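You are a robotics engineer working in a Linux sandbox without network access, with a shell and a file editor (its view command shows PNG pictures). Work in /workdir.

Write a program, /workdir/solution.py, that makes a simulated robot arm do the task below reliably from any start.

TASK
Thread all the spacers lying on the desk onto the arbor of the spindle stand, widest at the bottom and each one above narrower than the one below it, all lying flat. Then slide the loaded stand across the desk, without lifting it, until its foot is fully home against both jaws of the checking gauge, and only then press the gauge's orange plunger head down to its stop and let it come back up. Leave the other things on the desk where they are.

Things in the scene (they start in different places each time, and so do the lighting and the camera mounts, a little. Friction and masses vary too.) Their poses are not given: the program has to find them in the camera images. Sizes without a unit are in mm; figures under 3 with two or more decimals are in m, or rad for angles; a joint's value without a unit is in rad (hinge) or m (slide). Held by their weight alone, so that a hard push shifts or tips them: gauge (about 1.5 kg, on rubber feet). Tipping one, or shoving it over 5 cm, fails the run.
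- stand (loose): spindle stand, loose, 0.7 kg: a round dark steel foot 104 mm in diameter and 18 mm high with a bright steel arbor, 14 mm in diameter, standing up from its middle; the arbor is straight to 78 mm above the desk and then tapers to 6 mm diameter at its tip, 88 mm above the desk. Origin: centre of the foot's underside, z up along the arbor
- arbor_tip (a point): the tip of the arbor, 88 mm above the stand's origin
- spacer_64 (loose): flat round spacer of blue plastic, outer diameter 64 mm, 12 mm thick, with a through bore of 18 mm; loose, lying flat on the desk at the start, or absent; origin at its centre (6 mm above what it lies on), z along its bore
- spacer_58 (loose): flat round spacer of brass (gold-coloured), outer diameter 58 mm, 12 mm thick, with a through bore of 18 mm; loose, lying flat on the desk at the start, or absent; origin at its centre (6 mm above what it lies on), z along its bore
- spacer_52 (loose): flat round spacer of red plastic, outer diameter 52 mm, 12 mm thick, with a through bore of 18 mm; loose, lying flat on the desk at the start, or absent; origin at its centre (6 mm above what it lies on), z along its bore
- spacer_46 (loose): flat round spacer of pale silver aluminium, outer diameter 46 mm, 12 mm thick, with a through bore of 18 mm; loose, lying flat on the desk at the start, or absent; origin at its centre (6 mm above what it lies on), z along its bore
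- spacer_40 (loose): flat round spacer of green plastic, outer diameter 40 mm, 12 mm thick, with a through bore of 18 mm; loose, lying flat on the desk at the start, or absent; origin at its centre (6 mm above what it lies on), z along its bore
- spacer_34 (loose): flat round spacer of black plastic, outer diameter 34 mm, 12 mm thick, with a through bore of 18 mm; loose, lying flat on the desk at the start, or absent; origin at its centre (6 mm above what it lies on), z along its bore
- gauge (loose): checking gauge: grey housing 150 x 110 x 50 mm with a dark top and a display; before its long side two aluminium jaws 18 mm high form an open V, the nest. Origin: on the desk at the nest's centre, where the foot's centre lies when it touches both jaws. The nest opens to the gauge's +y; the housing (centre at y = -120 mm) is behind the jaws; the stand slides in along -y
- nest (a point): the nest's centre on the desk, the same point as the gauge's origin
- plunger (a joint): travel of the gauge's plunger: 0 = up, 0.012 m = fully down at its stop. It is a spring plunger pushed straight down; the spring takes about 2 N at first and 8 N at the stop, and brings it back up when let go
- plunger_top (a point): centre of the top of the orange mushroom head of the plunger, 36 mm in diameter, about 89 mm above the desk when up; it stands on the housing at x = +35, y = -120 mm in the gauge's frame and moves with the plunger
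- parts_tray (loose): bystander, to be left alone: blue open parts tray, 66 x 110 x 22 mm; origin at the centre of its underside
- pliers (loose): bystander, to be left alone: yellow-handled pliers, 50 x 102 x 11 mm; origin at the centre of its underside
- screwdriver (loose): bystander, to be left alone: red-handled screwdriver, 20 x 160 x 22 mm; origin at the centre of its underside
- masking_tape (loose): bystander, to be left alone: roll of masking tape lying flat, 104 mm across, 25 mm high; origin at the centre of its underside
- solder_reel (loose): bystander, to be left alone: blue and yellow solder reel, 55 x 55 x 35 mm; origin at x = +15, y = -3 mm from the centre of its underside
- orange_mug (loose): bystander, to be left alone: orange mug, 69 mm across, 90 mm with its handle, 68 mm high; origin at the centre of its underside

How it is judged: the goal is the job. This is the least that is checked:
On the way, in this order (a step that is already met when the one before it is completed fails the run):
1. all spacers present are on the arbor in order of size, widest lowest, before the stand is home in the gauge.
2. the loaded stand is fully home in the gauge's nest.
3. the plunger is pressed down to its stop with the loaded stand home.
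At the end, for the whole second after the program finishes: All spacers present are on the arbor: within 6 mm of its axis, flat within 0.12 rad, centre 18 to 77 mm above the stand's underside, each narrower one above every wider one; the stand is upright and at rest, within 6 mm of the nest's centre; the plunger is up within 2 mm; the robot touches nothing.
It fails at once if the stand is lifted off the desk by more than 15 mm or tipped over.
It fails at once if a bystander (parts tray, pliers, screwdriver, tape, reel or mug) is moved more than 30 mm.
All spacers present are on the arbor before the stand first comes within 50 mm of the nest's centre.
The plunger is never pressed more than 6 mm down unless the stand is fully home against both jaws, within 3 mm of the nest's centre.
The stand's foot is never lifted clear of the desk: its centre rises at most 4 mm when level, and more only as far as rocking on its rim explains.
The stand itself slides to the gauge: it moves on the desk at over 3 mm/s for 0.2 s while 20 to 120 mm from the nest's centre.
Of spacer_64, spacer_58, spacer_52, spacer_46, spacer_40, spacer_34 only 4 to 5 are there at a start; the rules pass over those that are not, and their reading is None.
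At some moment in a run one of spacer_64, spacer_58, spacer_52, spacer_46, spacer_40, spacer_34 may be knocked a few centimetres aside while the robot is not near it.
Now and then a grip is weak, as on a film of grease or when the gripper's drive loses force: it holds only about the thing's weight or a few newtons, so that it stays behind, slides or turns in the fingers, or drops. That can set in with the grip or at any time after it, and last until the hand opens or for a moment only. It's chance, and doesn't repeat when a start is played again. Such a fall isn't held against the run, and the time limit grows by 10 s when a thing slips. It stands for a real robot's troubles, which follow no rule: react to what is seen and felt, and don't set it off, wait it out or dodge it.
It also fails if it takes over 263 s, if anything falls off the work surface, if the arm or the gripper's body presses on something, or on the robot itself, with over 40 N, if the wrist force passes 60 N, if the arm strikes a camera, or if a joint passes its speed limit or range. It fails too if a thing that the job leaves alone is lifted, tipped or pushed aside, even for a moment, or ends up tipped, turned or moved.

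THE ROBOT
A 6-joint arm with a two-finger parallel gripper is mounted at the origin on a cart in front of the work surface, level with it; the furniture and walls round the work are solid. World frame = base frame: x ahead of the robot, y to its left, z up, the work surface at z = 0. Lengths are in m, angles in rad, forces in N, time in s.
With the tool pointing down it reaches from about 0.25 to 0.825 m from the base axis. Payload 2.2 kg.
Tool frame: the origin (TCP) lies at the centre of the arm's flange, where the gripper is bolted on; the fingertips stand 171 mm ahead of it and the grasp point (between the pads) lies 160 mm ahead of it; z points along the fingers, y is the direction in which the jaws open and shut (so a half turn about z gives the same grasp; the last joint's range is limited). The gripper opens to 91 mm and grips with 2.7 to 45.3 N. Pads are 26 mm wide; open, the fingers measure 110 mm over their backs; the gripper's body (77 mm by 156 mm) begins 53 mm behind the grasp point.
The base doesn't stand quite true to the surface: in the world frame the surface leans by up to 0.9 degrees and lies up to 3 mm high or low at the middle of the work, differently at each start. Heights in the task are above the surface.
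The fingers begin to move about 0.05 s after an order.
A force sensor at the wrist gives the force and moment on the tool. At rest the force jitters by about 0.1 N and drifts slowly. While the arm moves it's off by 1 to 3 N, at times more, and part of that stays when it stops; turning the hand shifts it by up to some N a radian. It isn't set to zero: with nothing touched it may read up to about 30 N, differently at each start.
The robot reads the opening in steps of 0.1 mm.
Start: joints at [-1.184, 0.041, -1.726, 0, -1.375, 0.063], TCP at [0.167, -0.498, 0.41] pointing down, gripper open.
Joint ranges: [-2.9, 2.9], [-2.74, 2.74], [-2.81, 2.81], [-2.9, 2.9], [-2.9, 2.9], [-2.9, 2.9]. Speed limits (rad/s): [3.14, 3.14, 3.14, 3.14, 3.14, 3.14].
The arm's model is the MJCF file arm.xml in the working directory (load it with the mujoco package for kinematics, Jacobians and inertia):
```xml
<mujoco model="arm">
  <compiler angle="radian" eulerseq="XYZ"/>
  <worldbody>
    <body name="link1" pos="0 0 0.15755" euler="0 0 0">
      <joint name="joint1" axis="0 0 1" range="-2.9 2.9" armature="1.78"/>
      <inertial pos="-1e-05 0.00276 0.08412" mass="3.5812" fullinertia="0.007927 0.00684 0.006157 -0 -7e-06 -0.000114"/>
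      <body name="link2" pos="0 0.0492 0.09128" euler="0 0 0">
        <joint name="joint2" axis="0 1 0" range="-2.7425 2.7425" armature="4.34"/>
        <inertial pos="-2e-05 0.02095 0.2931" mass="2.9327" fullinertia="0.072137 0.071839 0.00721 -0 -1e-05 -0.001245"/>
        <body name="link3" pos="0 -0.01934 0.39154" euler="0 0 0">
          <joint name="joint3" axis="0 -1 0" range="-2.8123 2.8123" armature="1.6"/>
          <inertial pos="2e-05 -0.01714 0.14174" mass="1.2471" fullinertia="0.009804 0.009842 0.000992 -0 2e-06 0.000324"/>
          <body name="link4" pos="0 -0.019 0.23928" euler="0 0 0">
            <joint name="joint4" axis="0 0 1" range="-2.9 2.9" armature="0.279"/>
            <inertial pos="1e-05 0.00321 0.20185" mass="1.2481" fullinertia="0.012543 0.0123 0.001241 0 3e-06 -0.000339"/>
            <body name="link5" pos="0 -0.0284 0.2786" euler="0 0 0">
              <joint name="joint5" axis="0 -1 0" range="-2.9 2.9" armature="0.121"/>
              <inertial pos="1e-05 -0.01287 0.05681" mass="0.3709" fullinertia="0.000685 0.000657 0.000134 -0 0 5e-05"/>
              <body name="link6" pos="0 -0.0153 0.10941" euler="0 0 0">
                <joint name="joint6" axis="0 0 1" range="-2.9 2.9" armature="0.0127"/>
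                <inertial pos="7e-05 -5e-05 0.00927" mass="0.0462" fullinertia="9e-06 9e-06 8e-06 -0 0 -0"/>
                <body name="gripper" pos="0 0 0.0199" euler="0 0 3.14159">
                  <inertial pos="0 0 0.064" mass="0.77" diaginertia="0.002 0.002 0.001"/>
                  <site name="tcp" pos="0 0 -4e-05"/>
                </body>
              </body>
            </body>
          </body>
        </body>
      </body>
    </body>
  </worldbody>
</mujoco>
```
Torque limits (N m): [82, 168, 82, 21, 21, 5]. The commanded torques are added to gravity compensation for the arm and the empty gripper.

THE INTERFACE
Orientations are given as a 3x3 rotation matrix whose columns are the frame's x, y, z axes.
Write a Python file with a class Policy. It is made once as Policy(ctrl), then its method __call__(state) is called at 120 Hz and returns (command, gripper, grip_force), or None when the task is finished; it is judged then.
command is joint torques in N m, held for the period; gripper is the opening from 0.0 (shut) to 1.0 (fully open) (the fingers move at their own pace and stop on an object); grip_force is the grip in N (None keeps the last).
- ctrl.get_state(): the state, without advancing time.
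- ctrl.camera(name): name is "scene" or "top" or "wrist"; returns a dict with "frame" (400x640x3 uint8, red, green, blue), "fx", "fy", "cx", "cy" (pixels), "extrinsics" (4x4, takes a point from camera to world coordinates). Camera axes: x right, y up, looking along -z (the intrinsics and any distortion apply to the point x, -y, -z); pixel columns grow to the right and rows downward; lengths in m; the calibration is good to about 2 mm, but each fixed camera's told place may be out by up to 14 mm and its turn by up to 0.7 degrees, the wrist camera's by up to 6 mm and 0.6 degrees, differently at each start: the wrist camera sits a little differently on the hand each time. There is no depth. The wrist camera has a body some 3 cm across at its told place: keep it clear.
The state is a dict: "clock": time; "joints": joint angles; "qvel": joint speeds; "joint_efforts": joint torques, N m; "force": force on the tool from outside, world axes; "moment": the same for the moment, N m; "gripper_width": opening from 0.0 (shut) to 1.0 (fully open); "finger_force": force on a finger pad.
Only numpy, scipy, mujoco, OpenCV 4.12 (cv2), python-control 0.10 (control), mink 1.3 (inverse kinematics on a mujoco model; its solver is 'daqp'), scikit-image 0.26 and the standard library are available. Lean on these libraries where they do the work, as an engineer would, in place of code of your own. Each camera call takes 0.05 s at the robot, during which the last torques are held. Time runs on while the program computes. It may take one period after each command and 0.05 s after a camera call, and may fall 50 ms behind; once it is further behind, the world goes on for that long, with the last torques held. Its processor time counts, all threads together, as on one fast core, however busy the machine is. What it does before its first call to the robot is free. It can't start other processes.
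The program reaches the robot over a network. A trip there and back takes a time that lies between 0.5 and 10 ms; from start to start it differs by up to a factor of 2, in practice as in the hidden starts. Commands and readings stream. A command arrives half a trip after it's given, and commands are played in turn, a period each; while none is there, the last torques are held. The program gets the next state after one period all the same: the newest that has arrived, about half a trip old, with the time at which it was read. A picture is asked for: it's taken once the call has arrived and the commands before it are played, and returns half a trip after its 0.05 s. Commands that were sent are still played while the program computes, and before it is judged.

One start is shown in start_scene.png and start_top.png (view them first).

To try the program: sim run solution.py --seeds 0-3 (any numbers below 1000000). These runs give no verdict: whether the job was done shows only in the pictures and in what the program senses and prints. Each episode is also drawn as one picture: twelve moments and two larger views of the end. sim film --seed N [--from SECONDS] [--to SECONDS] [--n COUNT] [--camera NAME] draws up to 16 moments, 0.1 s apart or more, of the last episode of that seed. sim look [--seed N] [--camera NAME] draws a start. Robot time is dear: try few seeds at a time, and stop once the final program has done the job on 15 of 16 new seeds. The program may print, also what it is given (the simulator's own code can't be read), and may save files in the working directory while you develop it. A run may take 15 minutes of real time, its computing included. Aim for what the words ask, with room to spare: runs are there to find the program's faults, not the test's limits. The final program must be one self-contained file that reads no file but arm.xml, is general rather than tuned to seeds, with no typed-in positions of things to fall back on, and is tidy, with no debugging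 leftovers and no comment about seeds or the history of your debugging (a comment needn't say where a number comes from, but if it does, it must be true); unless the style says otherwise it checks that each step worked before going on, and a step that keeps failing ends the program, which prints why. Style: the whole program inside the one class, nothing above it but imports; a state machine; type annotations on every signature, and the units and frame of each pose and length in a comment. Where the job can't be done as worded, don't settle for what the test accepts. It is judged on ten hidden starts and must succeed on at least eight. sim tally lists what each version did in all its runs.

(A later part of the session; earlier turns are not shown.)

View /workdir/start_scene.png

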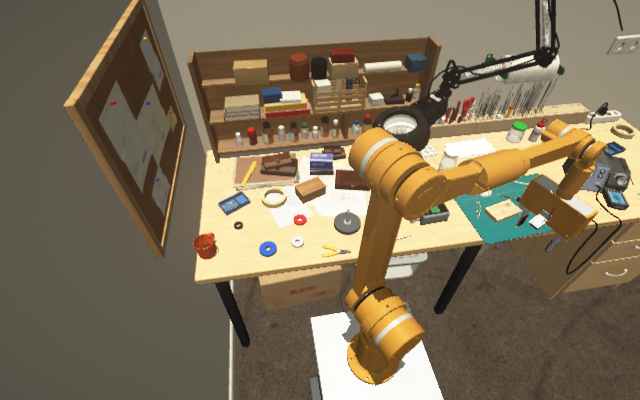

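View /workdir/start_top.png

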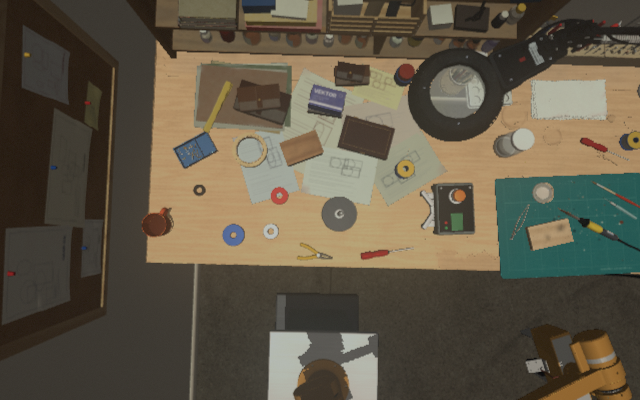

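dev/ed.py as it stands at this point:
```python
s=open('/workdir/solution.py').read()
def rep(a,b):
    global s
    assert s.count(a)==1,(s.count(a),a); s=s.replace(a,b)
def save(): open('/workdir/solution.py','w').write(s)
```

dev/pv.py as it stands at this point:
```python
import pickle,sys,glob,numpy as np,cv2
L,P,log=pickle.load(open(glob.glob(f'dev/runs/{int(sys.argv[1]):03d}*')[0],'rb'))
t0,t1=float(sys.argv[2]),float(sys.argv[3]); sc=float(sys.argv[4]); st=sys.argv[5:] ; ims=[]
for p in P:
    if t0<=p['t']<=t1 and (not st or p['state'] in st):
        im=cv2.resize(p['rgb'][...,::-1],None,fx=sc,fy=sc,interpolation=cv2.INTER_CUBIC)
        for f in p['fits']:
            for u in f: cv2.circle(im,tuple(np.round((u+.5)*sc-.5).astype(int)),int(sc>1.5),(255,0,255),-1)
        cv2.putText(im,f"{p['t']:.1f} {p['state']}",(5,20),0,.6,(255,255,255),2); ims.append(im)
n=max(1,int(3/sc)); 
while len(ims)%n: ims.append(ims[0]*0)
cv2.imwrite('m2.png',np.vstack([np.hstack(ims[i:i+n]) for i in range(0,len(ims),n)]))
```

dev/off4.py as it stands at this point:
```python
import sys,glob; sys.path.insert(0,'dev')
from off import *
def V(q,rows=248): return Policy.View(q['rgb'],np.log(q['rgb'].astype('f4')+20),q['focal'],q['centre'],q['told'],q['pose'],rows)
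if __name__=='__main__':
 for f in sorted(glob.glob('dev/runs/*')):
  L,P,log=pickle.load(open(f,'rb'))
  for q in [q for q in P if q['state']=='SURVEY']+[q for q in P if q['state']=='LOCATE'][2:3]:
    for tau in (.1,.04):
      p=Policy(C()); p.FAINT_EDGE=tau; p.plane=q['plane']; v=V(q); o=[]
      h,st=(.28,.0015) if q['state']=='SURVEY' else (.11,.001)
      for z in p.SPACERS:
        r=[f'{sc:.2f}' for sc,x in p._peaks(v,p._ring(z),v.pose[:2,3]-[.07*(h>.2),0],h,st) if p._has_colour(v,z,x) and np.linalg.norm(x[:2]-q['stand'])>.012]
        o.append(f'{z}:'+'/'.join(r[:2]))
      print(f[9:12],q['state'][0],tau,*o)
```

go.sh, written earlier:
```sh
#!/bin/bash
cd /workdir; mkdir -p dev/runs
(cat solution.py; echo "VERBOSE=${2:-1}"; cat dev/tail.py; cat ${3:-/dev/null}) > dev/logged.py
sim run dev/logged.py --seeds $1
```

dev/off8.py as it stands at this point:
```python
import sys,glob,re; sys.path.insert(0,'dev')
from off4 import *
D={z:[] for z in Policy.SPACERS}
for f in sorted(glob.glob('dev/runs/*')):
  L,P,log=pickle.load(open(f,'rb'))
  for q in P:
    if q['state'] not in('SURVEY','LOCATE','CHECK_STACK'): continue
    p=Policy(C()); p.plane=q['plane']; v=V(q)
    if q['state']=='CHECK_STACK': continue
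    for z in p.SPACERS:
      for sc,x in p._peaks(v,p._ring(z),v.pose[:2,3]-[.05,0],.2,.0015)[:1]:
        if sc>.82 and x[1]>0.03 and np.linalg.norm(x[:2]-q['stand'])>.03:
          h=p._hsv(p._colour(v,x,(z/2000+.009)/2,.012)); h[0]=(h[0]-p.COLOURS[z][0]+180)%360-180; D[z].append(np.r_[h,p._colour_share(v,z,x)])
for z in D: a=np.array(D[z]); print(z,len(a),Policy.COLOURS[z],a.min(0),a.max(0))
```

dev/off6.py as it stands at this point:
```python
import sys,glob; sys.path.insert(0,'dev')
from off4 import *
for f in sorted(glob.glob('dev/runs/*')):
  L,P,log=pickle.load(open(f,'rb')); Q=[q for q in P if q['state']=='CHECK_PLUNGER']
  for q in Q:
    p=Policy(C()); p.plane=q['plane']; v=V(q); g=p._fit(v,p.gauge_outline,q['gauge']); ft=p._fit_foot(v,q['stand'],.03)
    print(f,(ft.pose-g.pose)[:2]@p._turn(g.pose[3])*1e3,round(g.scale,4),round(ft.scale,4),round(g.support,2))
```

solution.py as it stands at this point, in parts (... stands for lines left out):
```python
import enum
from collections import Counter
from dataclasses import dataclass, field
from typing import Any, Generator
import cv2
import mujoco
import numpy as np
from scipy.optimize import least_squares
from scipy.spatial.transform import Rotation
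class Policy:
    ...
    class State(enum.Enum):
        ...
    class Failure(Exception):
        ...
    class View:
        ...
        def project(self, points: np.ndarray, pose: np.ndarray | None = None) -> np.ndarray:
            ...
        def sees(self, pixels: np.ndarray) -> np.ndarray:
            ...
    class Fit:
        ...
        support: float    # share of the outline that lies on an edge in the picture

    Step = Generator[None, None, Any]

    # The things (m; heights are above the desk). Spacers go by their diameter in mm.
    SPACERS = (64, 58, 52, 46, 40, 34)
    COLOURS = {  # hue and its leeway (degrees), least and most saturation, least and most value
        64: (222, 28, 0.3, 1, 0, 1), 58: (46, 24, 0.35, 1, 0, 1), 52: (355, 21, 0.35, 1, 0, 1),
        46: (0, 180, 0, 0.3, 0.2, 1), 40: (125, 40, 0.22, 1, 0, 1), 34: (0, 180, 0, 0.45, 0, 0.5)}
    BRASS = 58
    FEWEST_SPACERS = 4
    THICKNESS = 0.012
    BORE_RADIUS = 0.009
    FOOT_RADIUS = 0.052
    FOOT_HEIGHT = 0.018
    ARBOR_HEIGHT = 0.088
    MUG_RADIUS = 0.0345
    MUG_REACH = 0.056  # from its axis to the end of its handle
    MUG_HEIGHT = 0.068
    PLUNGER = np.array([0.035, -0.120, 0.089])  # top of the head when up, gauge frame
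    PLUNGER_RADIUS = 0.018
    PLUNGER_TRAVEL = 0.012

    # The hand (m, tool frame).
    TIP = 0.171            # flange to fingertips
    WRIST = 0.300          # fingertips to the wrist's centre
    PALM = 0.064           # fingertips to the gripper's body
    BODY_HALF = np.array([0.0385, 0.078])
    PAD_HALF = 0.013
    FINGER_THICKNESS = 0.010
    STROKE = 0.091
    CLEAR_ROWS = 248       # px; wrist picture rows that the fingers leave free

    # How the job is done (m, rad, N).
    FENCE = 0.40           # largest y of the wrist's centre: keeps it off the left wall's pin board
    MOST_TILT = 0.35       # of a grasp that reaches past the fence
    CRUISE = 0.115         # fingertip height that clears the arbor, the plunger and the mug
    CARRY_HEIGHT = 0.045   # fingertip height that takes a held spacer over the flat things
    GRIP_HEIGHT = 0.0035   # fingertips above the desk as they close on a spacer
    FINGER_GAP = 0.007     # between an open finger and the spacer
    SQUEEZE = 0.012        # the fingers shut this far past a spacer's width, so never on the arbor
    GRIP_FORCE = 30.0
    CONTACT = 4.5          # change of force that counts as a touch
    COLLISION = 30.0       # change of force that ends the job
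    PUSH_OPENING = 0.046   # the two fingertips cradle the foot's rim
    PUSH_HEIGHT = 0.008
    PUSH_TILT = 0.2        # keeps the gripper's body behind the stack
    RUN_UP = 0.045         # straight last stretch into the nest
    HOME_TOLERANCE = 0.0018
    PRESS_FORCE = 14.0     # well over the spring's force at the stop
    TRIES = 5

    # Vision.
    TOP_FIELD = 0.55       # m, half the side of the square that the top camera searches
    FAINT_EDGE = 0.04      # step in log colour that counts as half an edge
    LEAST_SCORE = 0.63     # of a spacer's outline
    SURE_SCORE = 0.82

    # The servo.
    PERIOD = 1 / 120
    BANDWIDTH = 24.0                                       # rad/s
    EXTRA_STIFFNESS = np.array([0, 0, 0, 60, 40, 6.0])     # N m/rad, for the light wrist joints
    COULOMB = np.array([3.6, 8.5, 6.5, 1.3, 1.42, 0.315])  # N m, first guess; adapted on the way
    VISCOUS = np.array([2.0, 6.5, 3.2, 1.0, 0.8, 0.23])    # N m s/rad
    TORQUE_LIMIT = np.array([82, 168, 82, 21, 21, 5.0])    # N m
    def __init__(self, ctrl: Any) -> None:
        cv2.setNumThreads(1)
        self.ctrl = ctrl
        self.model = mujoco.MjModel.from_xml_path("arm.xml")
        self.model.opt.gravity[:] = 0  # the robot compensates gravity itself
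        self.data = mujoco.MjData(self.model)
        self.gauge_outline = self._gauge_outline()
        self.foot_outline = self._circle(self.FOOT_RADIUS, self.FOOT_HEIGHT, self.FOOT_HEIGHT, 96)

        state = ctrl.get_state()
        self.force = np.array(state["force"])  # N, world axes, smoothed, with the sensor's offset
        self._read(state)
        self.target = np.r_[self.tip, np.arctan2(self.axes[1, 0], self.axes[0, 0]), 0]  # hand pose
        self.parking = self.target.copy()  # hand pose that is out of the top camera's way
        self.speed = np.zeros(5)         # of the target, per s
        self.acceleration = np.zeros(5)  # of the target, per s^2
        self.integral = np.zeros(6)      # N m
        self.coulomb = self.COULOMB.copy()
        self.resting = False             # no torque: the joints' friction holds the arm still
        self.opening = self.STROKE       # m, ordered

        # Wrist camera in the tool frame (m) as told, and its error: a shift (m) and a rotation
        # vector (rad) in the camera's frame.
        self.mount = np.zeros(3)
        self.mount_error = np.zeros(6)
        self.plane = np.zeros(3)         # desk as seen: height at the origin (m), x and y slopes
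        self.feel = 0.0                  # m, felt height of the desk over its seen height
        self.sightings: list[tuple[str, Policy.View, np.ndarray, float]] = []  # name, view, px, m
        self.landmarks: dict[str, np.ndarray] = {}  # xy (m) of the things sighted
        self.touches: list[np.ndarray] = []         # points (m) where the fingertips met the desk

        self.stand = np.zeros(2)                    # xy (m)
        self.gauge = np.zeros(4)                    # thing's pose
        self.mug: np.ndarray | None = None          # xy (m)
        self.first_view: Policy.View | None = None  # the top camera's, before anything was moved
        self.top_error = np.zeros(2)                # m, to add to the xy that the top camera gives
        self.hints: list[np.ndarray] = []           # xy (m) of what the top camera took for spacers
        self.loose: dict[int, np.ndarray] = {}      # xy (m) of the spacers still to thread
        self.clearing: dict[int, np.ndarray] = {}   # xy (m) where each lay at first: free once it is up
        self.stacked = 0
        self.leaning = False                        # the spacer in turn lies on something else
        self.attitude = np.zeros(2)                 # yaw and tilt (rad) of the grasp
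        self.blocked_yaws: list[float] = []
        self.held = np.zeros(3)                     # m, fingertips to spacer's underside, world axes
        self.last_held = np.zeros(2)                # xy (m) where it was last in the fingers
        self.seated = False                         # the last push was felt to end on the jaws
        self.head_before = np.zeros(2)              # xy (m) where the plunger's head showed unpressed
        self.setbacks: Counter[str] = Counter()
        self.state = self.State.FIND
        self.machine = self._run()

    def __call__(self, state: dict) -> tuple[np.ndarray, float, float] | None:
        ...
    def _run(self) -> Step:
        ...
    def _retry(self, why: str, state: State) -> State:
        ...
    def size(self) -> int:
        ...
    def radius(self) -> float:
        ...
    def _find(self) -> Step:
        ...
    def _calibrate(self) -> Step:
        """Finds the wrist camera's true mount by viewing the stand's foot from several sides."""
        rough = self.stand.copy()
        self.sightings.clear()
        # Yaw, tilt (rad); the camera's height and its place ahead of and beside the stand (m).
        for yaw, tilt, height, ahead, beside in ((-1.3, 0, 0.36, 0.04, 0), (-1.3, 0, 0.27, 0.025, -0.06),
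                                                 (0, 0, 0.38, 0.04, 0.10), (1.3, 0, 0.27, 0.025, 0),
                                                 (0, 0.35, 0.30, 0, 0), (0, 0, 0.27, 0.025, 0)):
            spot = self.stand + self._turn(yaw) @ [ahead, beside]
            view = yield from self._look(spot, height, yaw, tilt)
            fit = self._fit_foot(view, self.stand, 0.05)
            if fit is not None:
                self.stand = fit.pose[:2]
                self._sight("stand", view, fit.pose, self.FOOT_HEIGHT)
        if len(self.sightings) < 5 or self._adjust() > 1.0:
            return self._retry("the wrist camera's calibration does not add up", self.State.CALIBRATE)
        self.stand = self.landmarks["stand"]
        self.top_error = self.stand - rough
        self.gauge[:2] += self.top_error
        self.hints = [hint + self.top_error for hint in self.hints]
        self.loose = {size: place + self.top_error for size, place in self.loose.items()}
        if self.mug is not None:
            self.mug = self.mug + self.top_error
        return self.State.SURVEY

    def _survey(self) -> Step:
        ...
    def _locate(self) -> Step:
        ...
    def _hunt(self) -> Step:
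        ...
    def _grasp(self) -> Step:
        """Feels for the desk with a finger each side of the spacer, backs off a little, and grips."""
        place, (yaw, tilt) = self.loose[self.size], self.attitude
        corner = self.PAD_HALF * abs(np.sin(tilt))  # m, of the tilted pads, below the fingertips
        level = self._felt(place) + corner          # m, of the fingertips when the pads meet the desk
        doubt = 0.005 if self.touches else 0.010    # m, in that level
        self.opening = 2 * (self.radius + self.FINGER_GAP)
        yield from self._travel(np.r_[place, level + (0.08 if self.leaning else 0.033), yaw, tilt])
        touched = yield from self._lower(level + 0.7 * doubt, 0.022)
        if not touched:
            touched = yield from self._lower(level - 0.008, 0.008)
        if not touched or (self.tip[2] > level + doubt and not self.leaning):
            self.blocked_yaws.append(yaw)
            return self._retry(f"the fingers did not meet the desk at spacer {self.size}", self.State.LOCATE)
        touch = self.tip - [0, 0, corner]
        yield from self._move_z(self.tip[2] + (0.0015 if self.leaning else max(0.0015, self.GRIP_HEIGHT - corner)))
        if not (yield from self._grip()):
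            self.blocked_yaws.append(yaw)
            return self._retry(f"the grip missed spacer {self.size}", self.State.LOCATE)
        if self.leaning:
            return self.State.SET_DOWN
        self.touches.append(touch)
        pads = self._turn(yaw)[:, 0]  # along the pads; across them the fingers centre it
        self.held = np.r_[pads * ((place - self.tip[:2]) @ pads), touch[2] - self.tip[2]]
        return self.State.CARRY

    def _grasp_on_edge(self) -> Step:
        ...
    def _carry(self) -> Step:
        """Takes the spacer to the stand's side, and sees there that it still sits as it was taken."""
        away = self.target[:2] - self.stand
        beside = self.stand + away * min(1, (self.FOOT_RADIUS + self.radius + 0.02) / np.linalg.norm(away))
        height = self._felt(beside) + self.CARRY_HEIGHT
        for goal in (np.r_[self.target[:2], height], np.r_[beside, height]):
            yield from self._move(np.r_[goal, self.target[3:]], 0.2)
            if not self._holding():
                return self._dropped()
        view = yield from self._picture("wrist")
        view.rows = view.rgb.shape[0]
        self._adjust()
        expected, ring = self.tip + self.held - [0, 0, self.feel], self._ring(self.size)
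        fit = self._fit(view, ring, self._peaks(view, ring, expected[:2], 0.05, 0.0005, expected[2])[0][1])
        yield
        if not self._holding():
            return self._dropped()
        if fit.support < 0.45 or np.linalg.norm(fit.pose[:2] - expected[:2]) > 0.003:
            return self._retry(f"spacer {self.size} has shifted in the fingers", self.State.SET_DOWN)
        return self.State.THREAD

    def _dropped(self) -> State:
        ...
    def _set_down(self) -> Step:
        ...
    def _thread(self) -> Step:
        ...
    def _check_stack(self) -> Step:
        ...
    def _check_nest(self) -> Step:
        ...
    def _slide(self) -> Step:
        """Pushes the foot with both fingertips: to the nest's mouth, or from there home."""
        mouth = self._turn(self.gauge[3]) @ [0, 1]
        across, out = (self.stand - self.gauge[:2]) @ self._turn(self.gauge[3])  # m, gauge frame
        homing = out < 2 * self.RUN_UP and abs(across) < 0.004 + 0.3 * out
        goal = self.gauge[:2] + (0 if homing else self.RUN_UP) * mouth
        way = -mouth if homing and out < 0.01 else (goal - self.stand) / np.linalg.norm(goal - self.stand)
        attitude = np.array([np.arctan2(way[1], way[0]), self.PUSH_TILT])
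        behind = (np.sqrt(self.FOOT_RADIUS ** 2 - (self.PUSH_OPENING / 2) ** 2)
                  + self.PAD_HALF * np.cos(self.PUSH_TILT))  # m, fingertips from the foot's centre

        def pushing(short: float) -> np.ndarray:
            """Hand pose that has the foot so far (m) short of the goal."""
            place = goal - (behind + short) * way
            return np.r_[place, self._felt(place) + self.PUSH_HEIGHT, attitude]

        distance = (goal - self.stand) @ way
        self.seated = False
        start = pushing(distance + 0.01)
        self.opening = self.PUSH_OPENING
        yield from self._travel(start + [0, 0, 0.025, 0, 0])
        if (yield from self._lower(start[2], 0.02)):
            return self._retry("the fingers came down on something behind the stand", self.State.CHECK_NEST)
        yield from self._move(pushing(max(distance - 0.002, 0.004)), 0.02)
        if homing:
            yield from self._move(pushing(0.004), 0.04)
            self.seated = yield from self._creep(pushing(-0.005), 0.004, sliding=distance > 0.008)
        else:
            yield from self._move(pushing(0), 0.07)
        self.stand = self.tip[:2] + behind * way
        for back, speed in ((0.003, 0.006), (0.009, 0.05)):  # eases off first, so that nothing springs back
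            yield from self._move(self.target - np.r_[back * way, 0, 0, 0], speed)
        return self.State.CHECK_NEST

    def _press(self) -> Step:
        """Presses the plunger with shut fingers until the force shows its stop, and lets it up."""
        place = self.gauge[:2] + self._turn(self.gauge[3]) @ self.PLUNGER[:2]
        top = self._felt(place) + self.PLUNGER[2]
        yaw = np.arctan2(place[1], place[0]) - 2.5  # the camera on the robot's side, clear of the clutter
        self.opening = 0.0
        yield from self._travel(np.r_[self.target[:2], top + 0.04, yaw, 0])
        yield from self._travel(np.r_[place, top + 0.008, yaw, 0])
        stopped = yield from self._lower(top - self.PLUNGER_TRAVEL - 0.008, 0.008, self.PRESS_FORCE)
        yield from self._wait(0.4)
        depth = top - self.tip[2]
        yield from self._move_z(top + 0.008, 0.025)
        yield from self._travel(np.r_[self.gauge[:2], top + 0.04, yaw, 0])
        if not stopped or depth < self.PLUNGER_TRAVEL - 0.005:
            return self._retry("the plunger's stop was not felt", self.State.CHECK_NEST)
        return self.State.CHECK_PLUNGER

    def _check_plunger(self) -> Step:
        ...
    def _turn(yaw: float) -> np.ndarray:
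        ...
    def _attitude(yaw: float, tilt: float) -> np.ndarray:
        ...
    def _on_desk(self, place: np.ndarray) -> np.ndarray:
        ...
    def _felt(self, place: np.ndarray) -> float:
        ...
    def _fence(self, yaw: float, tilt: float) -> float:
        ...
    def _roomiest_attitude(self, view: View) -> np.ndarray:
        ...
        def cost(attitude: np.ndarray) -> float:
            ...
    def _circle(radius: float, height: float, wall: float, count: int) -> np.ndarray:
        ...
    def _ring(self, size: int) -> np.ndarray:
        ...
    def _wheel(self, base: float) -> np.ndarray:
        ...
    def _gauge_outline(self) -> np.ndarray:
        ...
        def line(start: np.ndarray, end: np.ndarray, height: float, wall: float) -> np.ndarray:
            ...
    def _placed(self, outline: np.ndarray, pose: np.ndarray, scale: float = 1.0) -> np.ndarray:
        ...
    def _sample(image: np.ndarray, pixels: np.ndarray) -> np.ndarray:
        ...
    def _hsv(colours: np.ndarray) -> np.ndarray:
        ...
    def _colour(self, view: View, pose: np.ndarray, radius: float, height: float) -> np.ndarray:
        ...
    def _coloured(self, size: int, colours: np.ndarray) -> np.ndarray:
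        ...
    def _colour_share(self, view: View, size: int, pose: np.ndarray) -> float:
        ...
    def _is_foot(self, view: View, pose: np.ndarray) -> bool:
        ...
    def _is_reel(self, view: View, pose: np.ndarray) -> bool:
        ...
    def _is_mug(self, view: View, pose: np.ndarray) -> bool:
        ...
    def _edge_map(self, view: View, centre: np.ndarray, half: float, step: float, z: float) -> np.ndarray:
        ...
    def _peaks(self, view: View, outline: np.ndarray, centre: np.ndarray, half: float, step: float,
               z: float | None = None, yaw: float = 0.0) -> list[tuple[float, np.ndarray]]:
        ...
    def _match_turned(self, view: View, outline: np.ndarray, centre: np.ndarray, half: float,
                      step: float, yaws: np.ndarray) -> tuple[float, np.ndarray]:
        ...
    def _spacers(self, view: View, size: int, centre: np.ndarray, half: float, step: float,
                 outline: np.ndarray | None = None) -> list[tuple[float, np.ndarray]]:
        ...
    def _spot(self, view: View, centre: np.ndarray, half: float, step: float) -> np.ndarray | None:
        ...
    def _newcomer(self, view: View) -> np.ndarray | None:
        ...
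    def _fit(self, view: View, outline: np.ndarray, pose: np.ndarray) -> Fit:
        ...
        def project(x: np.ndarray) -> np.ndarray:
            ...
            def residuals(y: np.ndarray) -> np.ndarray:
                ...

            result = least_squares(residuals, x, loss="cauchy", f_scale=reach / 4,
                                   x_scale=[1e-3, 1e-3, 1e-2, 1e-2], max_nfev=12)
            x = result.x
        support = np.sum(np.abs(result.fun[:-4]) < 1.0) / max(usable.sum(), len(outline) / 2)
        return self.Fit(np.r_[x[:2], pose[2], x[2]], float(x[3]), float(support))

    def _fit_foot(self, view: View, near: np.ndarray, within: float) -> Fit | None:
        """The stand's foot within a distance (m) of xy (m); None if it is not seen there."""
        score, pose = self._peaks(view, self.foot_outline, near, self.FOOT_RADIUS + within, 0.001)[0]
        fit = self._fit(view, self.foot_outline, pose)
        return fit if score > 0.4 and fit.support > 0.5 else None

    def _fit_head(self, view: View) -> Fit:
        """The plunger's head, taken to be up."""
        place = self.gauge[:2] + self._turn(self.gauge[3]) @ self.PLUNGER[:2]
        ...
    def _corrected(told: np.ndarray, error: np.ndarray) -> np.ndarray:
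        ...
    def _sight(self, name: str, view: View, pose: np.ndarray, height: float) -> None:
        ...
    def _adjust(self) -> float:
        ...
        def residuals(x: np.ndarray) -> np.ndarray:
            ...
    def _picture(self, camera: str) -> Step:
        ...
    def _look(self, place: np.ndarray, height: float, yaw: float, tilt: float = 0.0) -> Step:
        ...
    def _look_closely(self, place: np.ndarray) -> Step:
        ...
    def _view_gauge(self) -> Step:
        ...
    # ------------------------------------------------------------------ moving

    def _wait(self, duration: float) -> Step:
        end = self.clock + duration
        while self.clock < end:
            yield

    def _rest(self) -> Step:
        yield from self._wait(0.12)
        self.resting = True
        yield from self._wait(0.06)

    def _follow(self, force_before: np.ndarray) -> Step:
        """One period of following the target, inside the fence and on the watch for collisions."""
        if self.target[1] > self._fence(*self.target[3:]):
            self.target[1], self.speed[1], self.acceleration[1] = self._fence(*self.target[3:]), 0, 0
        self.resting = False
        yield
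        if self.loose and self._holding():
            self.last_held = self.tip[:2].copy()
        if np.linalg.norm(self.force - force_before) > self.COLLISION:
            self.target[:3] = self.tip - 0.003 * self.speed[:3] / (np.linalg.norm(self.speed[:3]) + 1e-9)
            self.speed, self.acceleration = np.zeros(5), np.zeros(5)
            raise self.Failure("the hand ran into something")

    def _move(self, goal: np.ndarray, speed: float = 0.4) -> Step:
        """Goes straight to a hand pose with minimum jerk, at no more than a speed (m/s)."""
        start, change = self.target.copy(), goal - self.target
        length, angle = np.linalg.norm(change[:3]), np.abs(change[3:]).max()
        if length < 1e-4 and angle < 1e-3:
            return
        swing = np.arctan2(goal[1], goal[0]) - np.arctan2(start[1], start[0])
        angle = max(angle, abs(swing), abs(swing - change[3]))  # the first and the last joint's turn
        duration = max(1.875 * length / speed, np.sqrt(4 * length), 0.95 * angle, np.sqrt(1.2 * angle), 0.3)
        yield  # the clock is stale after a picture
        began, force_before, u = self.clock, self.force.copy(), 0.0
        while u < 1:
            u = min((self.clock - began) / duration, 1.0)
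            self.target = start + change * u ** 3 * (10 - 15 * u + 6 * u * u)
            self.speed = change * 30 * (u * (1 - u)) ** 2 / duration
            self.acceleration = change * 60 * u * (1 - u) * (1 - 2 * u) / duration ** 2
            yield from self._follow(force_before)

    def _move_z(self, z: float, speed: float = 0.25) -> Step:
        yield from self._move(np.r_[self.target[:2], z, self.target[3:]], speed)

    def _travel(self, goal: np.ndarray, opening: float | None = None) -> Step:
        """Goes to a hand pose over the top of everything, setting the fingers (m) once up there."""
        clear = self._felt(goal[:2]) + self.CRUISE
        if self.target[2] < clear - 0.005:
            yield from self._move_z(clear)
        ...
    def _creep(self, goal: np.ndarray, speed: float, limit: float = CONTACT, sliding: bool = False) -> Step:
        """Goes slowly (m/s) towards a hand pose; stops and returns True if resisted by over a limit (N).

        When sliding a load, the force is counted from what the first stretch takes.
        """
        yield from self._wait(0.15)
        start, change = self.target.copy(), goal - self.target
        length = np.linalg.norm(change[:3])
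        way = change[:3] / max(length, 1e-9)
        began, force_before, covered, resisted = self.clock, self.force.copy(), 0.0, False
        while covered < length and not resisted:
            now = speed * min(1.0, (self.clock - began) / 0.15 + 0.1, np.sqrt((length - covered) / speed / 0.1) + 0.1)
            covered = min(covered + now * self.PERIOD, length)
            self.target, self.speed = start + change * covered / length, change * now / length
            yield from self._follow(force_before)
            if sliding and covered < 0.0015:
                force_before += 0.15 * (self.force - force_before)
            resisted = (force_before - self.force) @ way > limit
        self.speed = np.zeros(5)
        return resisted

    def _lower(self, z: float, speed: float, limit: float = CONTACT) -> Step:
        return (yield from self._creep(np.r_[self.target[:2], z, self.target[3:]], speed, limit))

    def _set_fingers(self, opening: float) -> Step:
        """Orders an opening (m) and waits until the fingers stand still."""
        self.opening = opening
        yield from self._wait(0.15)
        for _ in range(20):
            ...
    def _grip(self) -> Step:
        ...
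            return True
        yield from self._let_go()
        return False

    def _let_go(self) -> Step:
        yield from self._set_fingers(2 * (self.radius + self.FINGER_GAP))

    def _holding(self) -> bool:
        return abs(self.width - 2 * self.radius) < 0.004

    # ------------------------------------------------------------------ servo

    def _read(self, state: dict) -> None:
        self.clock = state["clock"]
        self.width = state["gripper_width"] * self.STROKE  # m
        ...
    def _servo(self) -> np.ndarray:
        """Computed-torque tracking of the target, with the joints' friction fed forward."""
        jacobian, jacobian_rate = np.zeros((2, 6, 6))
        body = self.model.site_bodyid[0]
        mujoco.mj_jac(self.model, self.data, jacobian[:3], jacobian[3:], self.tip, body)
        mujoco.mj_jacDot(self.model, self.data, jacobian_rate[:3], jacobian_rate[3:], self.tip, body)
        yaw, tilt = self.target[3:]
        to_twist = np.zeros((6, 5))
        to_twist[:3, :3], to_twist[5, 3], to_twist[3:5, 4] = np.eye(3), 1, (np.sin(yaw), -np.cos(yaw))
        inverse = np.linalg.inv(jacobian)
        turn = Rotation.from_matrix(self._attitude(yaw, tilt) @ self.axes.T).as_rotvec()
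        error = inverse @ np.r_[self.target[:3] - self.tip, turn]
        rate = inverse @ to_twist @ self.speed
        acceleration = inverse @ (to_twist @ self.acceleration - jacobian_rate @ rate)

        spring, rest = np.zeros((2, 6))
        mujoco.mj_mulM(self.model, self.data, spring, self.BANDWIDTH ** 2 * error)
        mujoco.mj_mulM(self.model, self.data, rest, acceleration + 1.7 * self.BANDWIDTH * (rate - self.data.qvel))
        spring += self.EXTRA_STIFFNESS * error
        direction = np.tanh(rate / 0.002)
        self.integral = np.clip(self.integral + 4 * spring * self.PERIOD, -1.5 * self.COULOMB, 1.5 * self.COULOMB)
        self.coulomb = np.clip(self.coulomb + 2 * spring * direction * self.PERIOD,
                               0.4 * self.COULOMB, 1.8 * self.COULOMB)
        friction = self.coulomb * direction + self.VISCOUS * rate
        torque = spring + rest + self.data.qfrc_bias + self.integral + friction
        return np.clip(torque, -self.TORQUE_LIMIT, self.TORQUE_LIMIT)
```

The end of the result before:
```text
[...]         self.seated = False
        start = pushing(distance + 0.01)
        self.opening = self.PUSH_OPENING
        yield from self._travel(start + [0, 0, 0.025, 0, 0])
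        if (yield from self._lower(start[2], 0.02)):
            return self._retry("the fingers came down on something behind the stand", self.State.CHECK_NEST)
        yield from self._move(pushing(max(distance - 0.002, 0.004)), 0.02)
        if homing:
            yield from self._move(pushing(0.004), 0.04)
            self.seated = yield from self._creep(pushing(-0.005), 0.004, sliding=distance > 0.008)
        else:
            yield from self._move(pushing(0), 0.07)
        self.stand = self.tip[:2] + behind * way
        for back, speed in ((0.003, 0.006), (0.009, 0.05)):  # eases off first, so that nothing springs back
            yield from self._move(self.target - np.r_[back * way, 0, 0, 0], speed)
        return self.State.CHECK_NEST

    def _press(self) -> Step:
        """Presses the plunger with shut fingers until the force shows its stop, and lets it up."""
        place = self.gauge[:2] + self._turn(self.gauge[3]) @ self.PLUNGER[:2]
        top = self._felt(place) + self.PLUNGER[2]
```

```bash
cd /workdir; sed -i 's/a=np.array(D\[z\]);/a=np.array(D[z]); a=a[a[:,3]>.5];/' dev/off8.py; OMP_NUM_THREADS=1 python dev/off8.py
python - <<'E' && echo EDITED
import sys; sys.path.insert(0,'dev')
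from ed import *
rep('''            self.seated = yield from self._creep(pushing(-0.005), 0.004, sliding=distance > 0.008)
''','''            sliding = distance > 0.008  # else the foot's own friction is yet to come, and adds to the limit
            limit = self.CONTACT + (0 if sliding else self.FOOT_DRAG)
            self.seated = yield from self._creep(pushing(-0.005), 0.004, limit, sliding)
''')
rep("    RUN_UP = 0.045 ","    FOOT_DRAG = 3.5        # allowance for the foot's friction on the desk\n    RUN_UP = 0.045 ")
rep("spring, rest = np.zeros((2, 6))","spring, inertial = np.zeros((2, 6))")
rep("        mujoco.mj_mulM(self.model, self.data, rest, acceleration + 1.7 * self.BANDWIDTH * (rate - self.data.qvel))\n",
    "        damping = 1.7 * self.BANDWIDTH * (rate - self.data.qvel)\n        mujoco.mj_mulM(self.model, self.data, inertial, acceleration + damping)\n")
rep("spring + rest + self","spring + inertial + self")
rep('''            now = speed * min(1.0, (self.clock - began) / 0.15 + 0.1, np.sqrt((length - covered) / speed / 0.1) + 0.1)
''','''            ramp = min((self.clock - began) / 0.15, np.sqrt((length - covered) / speed / 0.1))
            now = speed * min(1.0, ramp + 0.1)
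''')
rep('''        yield from self._move_z(self.tip[2] + (0.0015 if self.leaning else max(0.0015, self.GRIP_HEIGHT - corner)))
''','''        back_off = max(0.0015, 0 if self.leaning else self.GRIP_HEIGHT - corner)  # m
        yield from self._move_z(self.tip[2] + back_off)
''')
rep("        touch = self.tip - [0, 0, corner]\n","        touch = self.tip - [0, 0, corner]  # m, world frame\n")
rep("        height = self._felt(beside) + self.CARRY_HEIGHT\n","        height = self._felt(beside) + self.CARRY_HEIGHT  # m, of the fingertips at that xy\n")
rep("        top = self._felt(place) + self.PLUNGER[2]\n","        top = self._felt(place) + self.PLUNGER[2]  # m, z of the head's top at that xy\n")
rep("        mouth = self._turn(self.gauge[3]) @ [0, 1]\n","        mouth = self._turn(self.gauge[3]) @ [0, 1]  # unit vector out of the nest, world frame\n")
rep("        distance = (goal - self.stand) @ way\n","        distance = (goal - self.stand) @ way  # m, for the foot to go\n")
rep("    HOME_TOLERANCE = 0.0018\n","    HOME_TOLERANCE = 0.0018  # foot's centre from the nest's, as seen\n")
rep("    SURE_SCORE = 0.82\n","    SURE_SCORE = 0.82      # from which the top camera alone is believed\n")
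rep("    BODY_HALF = np.array([0.0385, 0.078])\n    PAD_HALF = 0.013\n","    BODY_HALF = np.array([0.0385, 0.078])  # half the gripper body's size in x and y\n    PAD_HALF = 0.013       # half a pad's width, in x\n")
rep('''        self.resting = False
        yield
''','''        self.resting = False
        yield
''')
rep('''        """Goes straight to a hand pose with minimum jerk''','''        """Goes straight to a hand pose with minimum jerk''')
rep('''    def _move_z(self, z: float, speed: float = 0.25) -> Step:
''','''    def _move_z(self, z: float, speed: float = 0.25) -> Step:
        """Takes the fingertips straight up or down to z (m)."""
''')
rep('''    def _lower(self, z: float, speed: float, limit: float = CONTACT) -> Step:
''','''    def _lower(self, z: float, speed: float, limit: float = CONTACT) -> Step:
        """Creeps down towards z (m); returns True if something stopped the hand."""
''')
rep('''    def _rest(self) -> Step:
''','''    def _rest(self) -> Step:
        """Lets the arm settle, then leaves it to stand on its joints' friction."""
''')
rep('''    def _holding(self) -> bool:
''','''    def _holding(self) -> bool:
        """Whether the fingers stand at the width of the spacer in turn."""
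''')
save()
E
python -c "import solution"; awk '{ if (length>118) print FILENAME": "FNR": "length }' solution.py; wc -l solution.py
```

```text
64 28 (222, 28, 0.3, 1, 0, 1) [-10.586   0.667   0.345   1.   ] [5.222 0.924 0.98  1.   ]
58 38 (46, 24, 0.35, 1, 0, 1) [-11.779   0.603   0.453   1.   ] [17.794  0.812  0.906  1.   ]
52 32 (355, 21, 0.35, 1, 0, 1) [6.322 0.771 0.384 1.   ] [12.15   0.976  0.957  1.   ]
46 30 (0, 180, 0, 0.3, 0.2, 1) [-147.692    0.013    0.318    1.   ] [53.333  0.087  0.931  1.   ]
40 61 (125, 40, 0.22, 1, 0, 1) [-9.773  0.574  0.184  1.   ] [15.87   0.877  0.973  1.   ]
34 59 (0, 180, 0, 0.45, 0, 0.5) [-120.       0.026    0.033    0.938] [38.182  0.439  0.271  1.   ]
EDITED
1088 solution.py
```

```bash
cd /workdir; sed -i 's/34: (0, 180, 0, 0.45, 0, 0.5)/34: (0, 180, 0, 0.55, 0, 0.45)/; s/58: (46, 24, 0.35/58: (49, 27, 0.35/' solution.py; cat > dev/ends.py <<'E'
import sys,glob,cv2,numpy as np
ims=[]
for s in sys.argv[1:]:
    f=max(glob.glob(f'pics/film_*_{s}.png'),key=lambda n:int(n.split('_')[1])); im=cv2.imread(f); 
    a=im[675:]; w=a[:300,100:560]; t=cv2.resize(a[130:330,700:1130],(645,300),interpolation=cv2.INTER_CUBIC)
    st=cv2.resize(im[80:150,50:180],(557,300),interpolation=cv2.INTER_CUBIC)
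    r=np.hstack([st,t,w]); cv2.putText(r,s,(5,25),0,.9,(0,0,255),2); ims.append(r)
cv2.imwrite('m.png',np.vstack(ims))
E
sim run solution.py --seeds 100-103 && python dev/ends.py 100 101 102 103
```

View /workdir/m.png

```text
seed 100: ran (129.62 s, 1.69 s of it while the program computed)
  peaks (forces smoothed over 0.04 s; joint_speed as a share of its limit): {'wrist_N': 15.05, 'joint_speed': 0.73}
  printed:
    Done: 5 spacers threaded, stand home, plunger pressed and up.
seed 101: ran (128.53 s, 1.57 s of it while the program computed)
  peaks (forces smoothed over 0.04 s; joint_speed as a share of its limit): {'wrist_N': 15.69, 'joint_speed': 0.74}
  printed:
    30.8 s: spacer 52 has moved; trying again
    Done: 5 spacers threaded, stand home, plunger pressed and up.
seed 102: ran (45.81 s, 1.02 s of it while the program computed)
  peaks (forces smoothed over 0.04 s; joint_speed as a share of its limit): {'wrist_N': 1.22, 'joint_speed': 0.63}
  printed:
    11.2 s: the wrist camera's calibration does not add up; trying again
    19.5 s: the wrist camera's calibration does not add up; trying again
    27.8 s: the wrist camera's calibration does not add up; trying again
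    36.0 s: the wrist camera's calibration does not add up; trying again
    Stopped in CALIBRATE: the wrist camera's calibration does not add up (5 times)
seed 103: ran (119.02 s, 1.61 s of it while the program computed)
  peaks (forces smoothed over 0.04 s; joint_speed as a share of its limit): {'wrist_N': 15.04, 'joint_speed': 0.73}
  printed:
    Done: 4 spacers threaded, stand home, plunger pressed and up.
seed 100 drawn, picture: /workdir/pics/film_19_100.png
seed 101 drawn, picture: /workdir/pics/film_19_101.png
seed 102 drawn, picture: /workdir/pics/film_19_102.png
seed 103 drawn, picture: /workdir/pics/film_19_103.png
4 run
```

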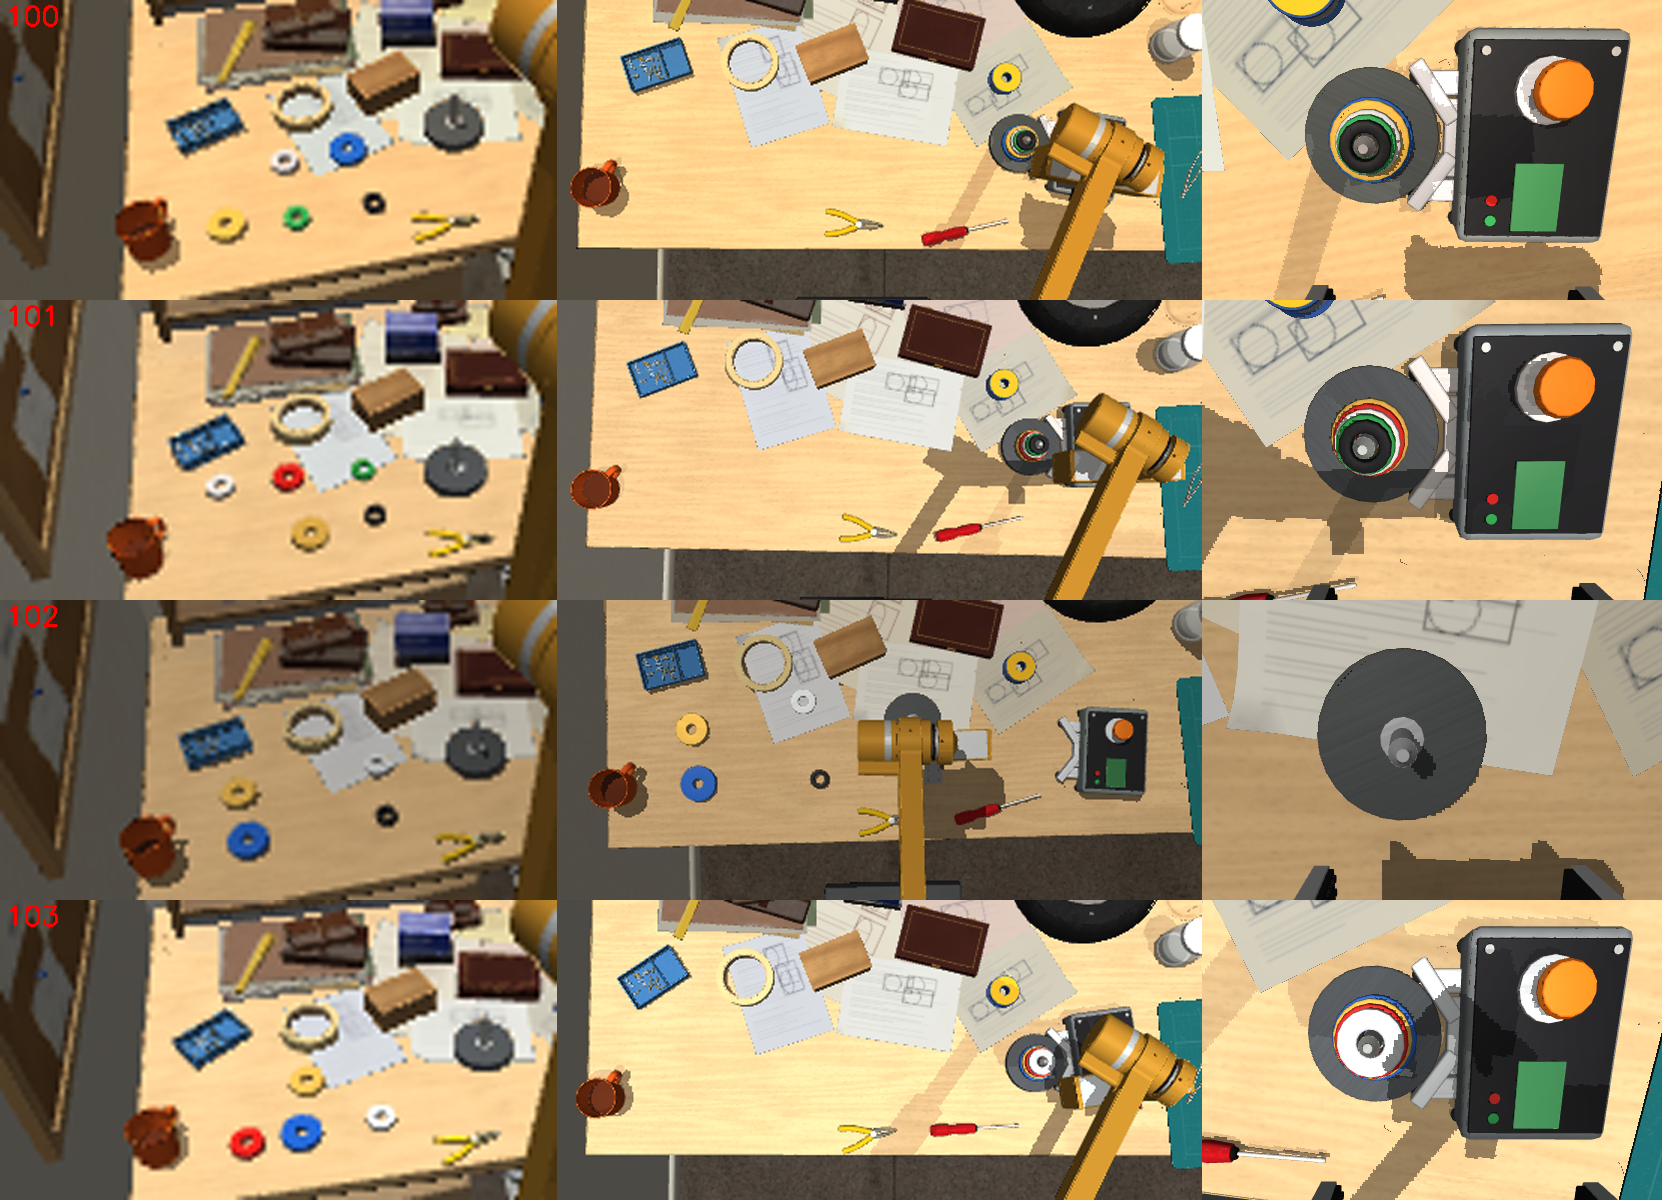

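```bash
cd /workdir; cat > dev/i3.py <<'E'
_Log=Policy
class Policy(_Log):
    TRIES=1
    def _adjust(s):
        r=super()._adjust(); print('adj',r,s.mount_error,s.plane); return r
E
dev/go.sh 102 1 dev/i3.py; python dev/pv.py 12 1.5 20 1
```

View /workdir/m2.png

```text
seed 102: ran (12.87 s, 1.16 s of it while the program computed)
  peaks (forces smoothed over 0.04 s; joint_speed as a share of its limit): {'wrist_N': 1.2, 'joint_speed': 0.63}
  printed:
    0.0  
    1.5 FIND  (m0.88)
    Stopped in CALIBRATE: the wrist camera's calibration does not add up (1 times)
    11.6 CALIBRATE err [0. 0. 0. 0. 0. 0.] plane [0. 0. 0.] [n96 r104 552.2,-30.8 s0.962 q1.00] [n96 r104 549.0,-33.6 s0.997 q0.42] [n96 r104 555.7,-24.9 s0.967 q0.99] [n96 r104 555.0,-25.0 s0.999 q0.38] [n96 r104 556.2,-27.4 s0.962 q0.98] [n96 r104 556.0,-27.8 s0.966 q0.46]
    dev/runs/012_471205.pkl [0.9907 1.0129 1.0537 1.0479 1.025  0.9804]
seed 102 drawn, picture: /workdir/pics/film_20_102.png
1 run
```

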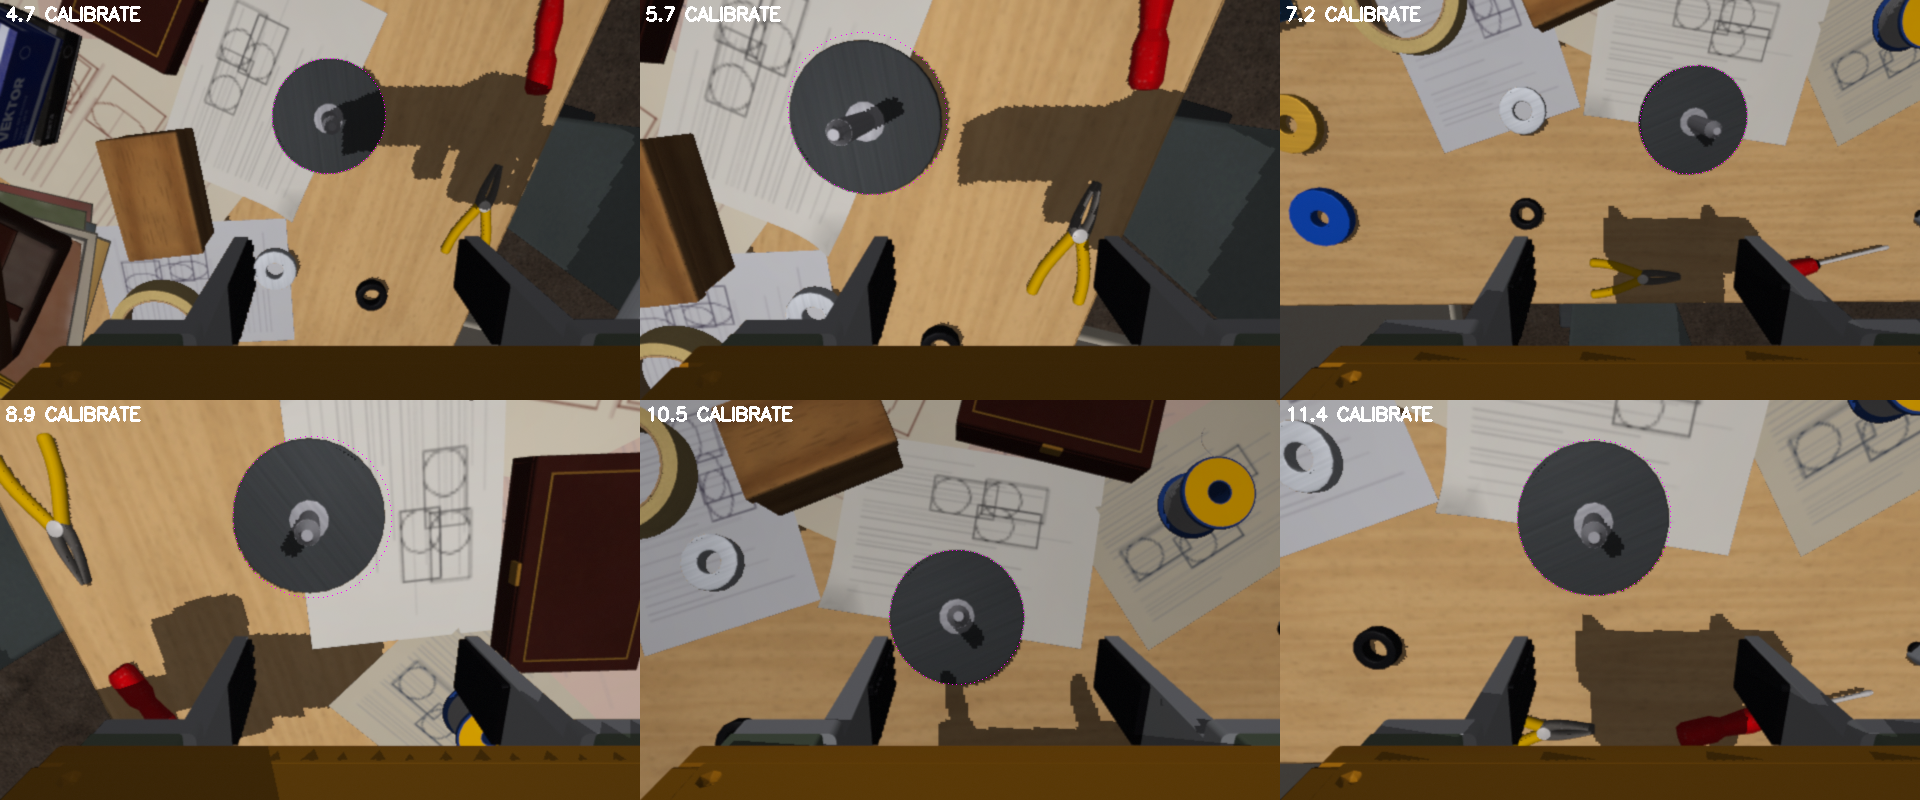

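```bash
cd /workdir; python - <<'E' && echo EDITED
import sys; sys.path.insert(0,'dev')
from ed import *
rep('''    def _fit_foot(self, view: View, near: np.ndarray, within: float) -> Fit | None:
        """The stand's foot within a distance (m) of xy (m); None if it is not seen there."""
        score, pose = self._peaks(view, self.foot_outline, near, self.FOOT_RADIUS + within, 0.001)[0]
''','''    def _fit_foot(self, view: View, near: np.ndarray, within: float, doubt: float = 0.0) -> Fit | None:
        """The stand's foot within a distance (m) of xy (m), given a doubt (m) in its z; None if not seen."""
        levels = self._on_desk(near)[2] + np.arange(-doubt, doubt + 0.001, 0.004)
        score, pose = max((self._peaks(view, self.foot_outline, near, self.FOOT_RADIUS + within, 0.001, z)[0]
                           for z in levels), key=lambda peak: peak[0])
''')
rep("fit = self._fit_foot(view, self.stand, 0.05)\n            if fit is not None","fit = self._fit_foot(view, self.stand, 0.05, doubt=0.02)\n            if fit is not None")
save()
E
cat > dev/off9.py <<'E'
import sys,glob; sys.path.insert(0,'dev')
from off4 import *
for f in sorted(glob.glob('dev/runs/*')):
  L,P,log=pickle.load(open(f,'rb')); p=Policy(C()); o=[]; t=time.time()
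  for q in P:
    if q['state']=='CALIBRATE':
      v=V(q); ft=p._fit_foot(v,q['stand'],.05,.02); p.stand=ft.pose[:2]; p._sight('stand',v,ft.pose,.018); o.append(f'{ft.pose[2]*1e3:.0f}/{ft.support:.2f}')
  r=p._adjust(); print(f[9:12],*o,round(r,2),p.mount_error*1e3,round(p._on_desk(p.stand)[2]*1e3,1),round(time.time()-t,2))
E
OMP_NUM_THREADS=1 python dev/off9.py
```

```text
EDITED
000 -4/1.00 -4/0.96 -8/1.00 -4/0.94 -4/1.00 -4/1.00 0.04 [ 3.093  1.225 -0.29   3.425 -1.54  -3.376] -3.2 0.89
001 0/0.99 0/0.99 0/1.00 0/0.99 -4/1.00 0/0.99 0.03 [-1.451 -1.205 -2.099  6.289 -3.296 -1.666] -0.5 0.88
002 -8/1.00 -4/1.00 -4/1.00 -4/1.00 -4/1.00 -4/1.00 0.03 [ 0.948  0.593 -0.619  1.453  1.696  6.042] -2.0 0.88
003 -4/1.00 -4/1.00 0/1.00 -4/0.98 -8/0.98 -4/1.00 0.05 [ 3.278 -1.435 -3.78   7.994 -6.98   0.773] -5.9 0.88
004 -12/1.00 -8/1.00 -8/1.00 -8/1.00 -8/0.98 -8/0.99 0.03 [-2.472 -5.377  1.138 -0.375 -0.701  5.65 ] -5.0 0.86
005 -12/1.00 -8/1.00 -8/1.00 -8/1.00 -8/0.98 -8/0.98 0.03 [-2.462 -5.38   1.095 -0.309 -0.657  5.598] -5.1 0.84
006 -8/1.00 -4/1.00 -4/0.99 -8/0.96 -12/1.00 -8/0.98 0.04 [-1.797  3.043  1.993  0.186  2.066  5.102] -2.8 0.78
007 -4/1.00 -4/0.94 -8/0.99 -4/0.95 -4/1.00 -4/1.00 0.04 [ 2.998  1.22  -0.265  3.394 -1.927 -3.203] -3.1 0.79
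008 -4/1.00 -4/0.99 -8/1.00 -4/0.98 -8/0.98 -8/1.00 0.02 [-0.963 -3.311  4.216  2.272 -1.459 -4.263] 0.6 0.86
009 -4/1.00 0/1.00 0/1.00 -4/0.99 -4/1.00 -4/1.00 0.04 [ 0.979 -0.809 -1.384  5.29   1.57  -5.185] -1.6 0.87
010 0/1.00 0/1.00 4/1.00 0/1.00 0/1.00 0/1.00 0.03 [-3.301  0.016 -3.914  3.514 -4.209 -2.815] -0.7 0.87
011 -4/0.96 -4/0.99 0/0.94 -4/0.98 -4/1.00 -4/1.00 0.09 [-4.017 -0.664 -1.174 -3.219 -2.063 -0.794] -2.5 0.83
012 -12/1.00 -12/0.98 -12/0.99 -12/0.95 -12/0.98 -12/0.95 0.02 [-0.117 -4.449  4.567 -0.619  1.77  -2.16 ] -4.1 0.84
```

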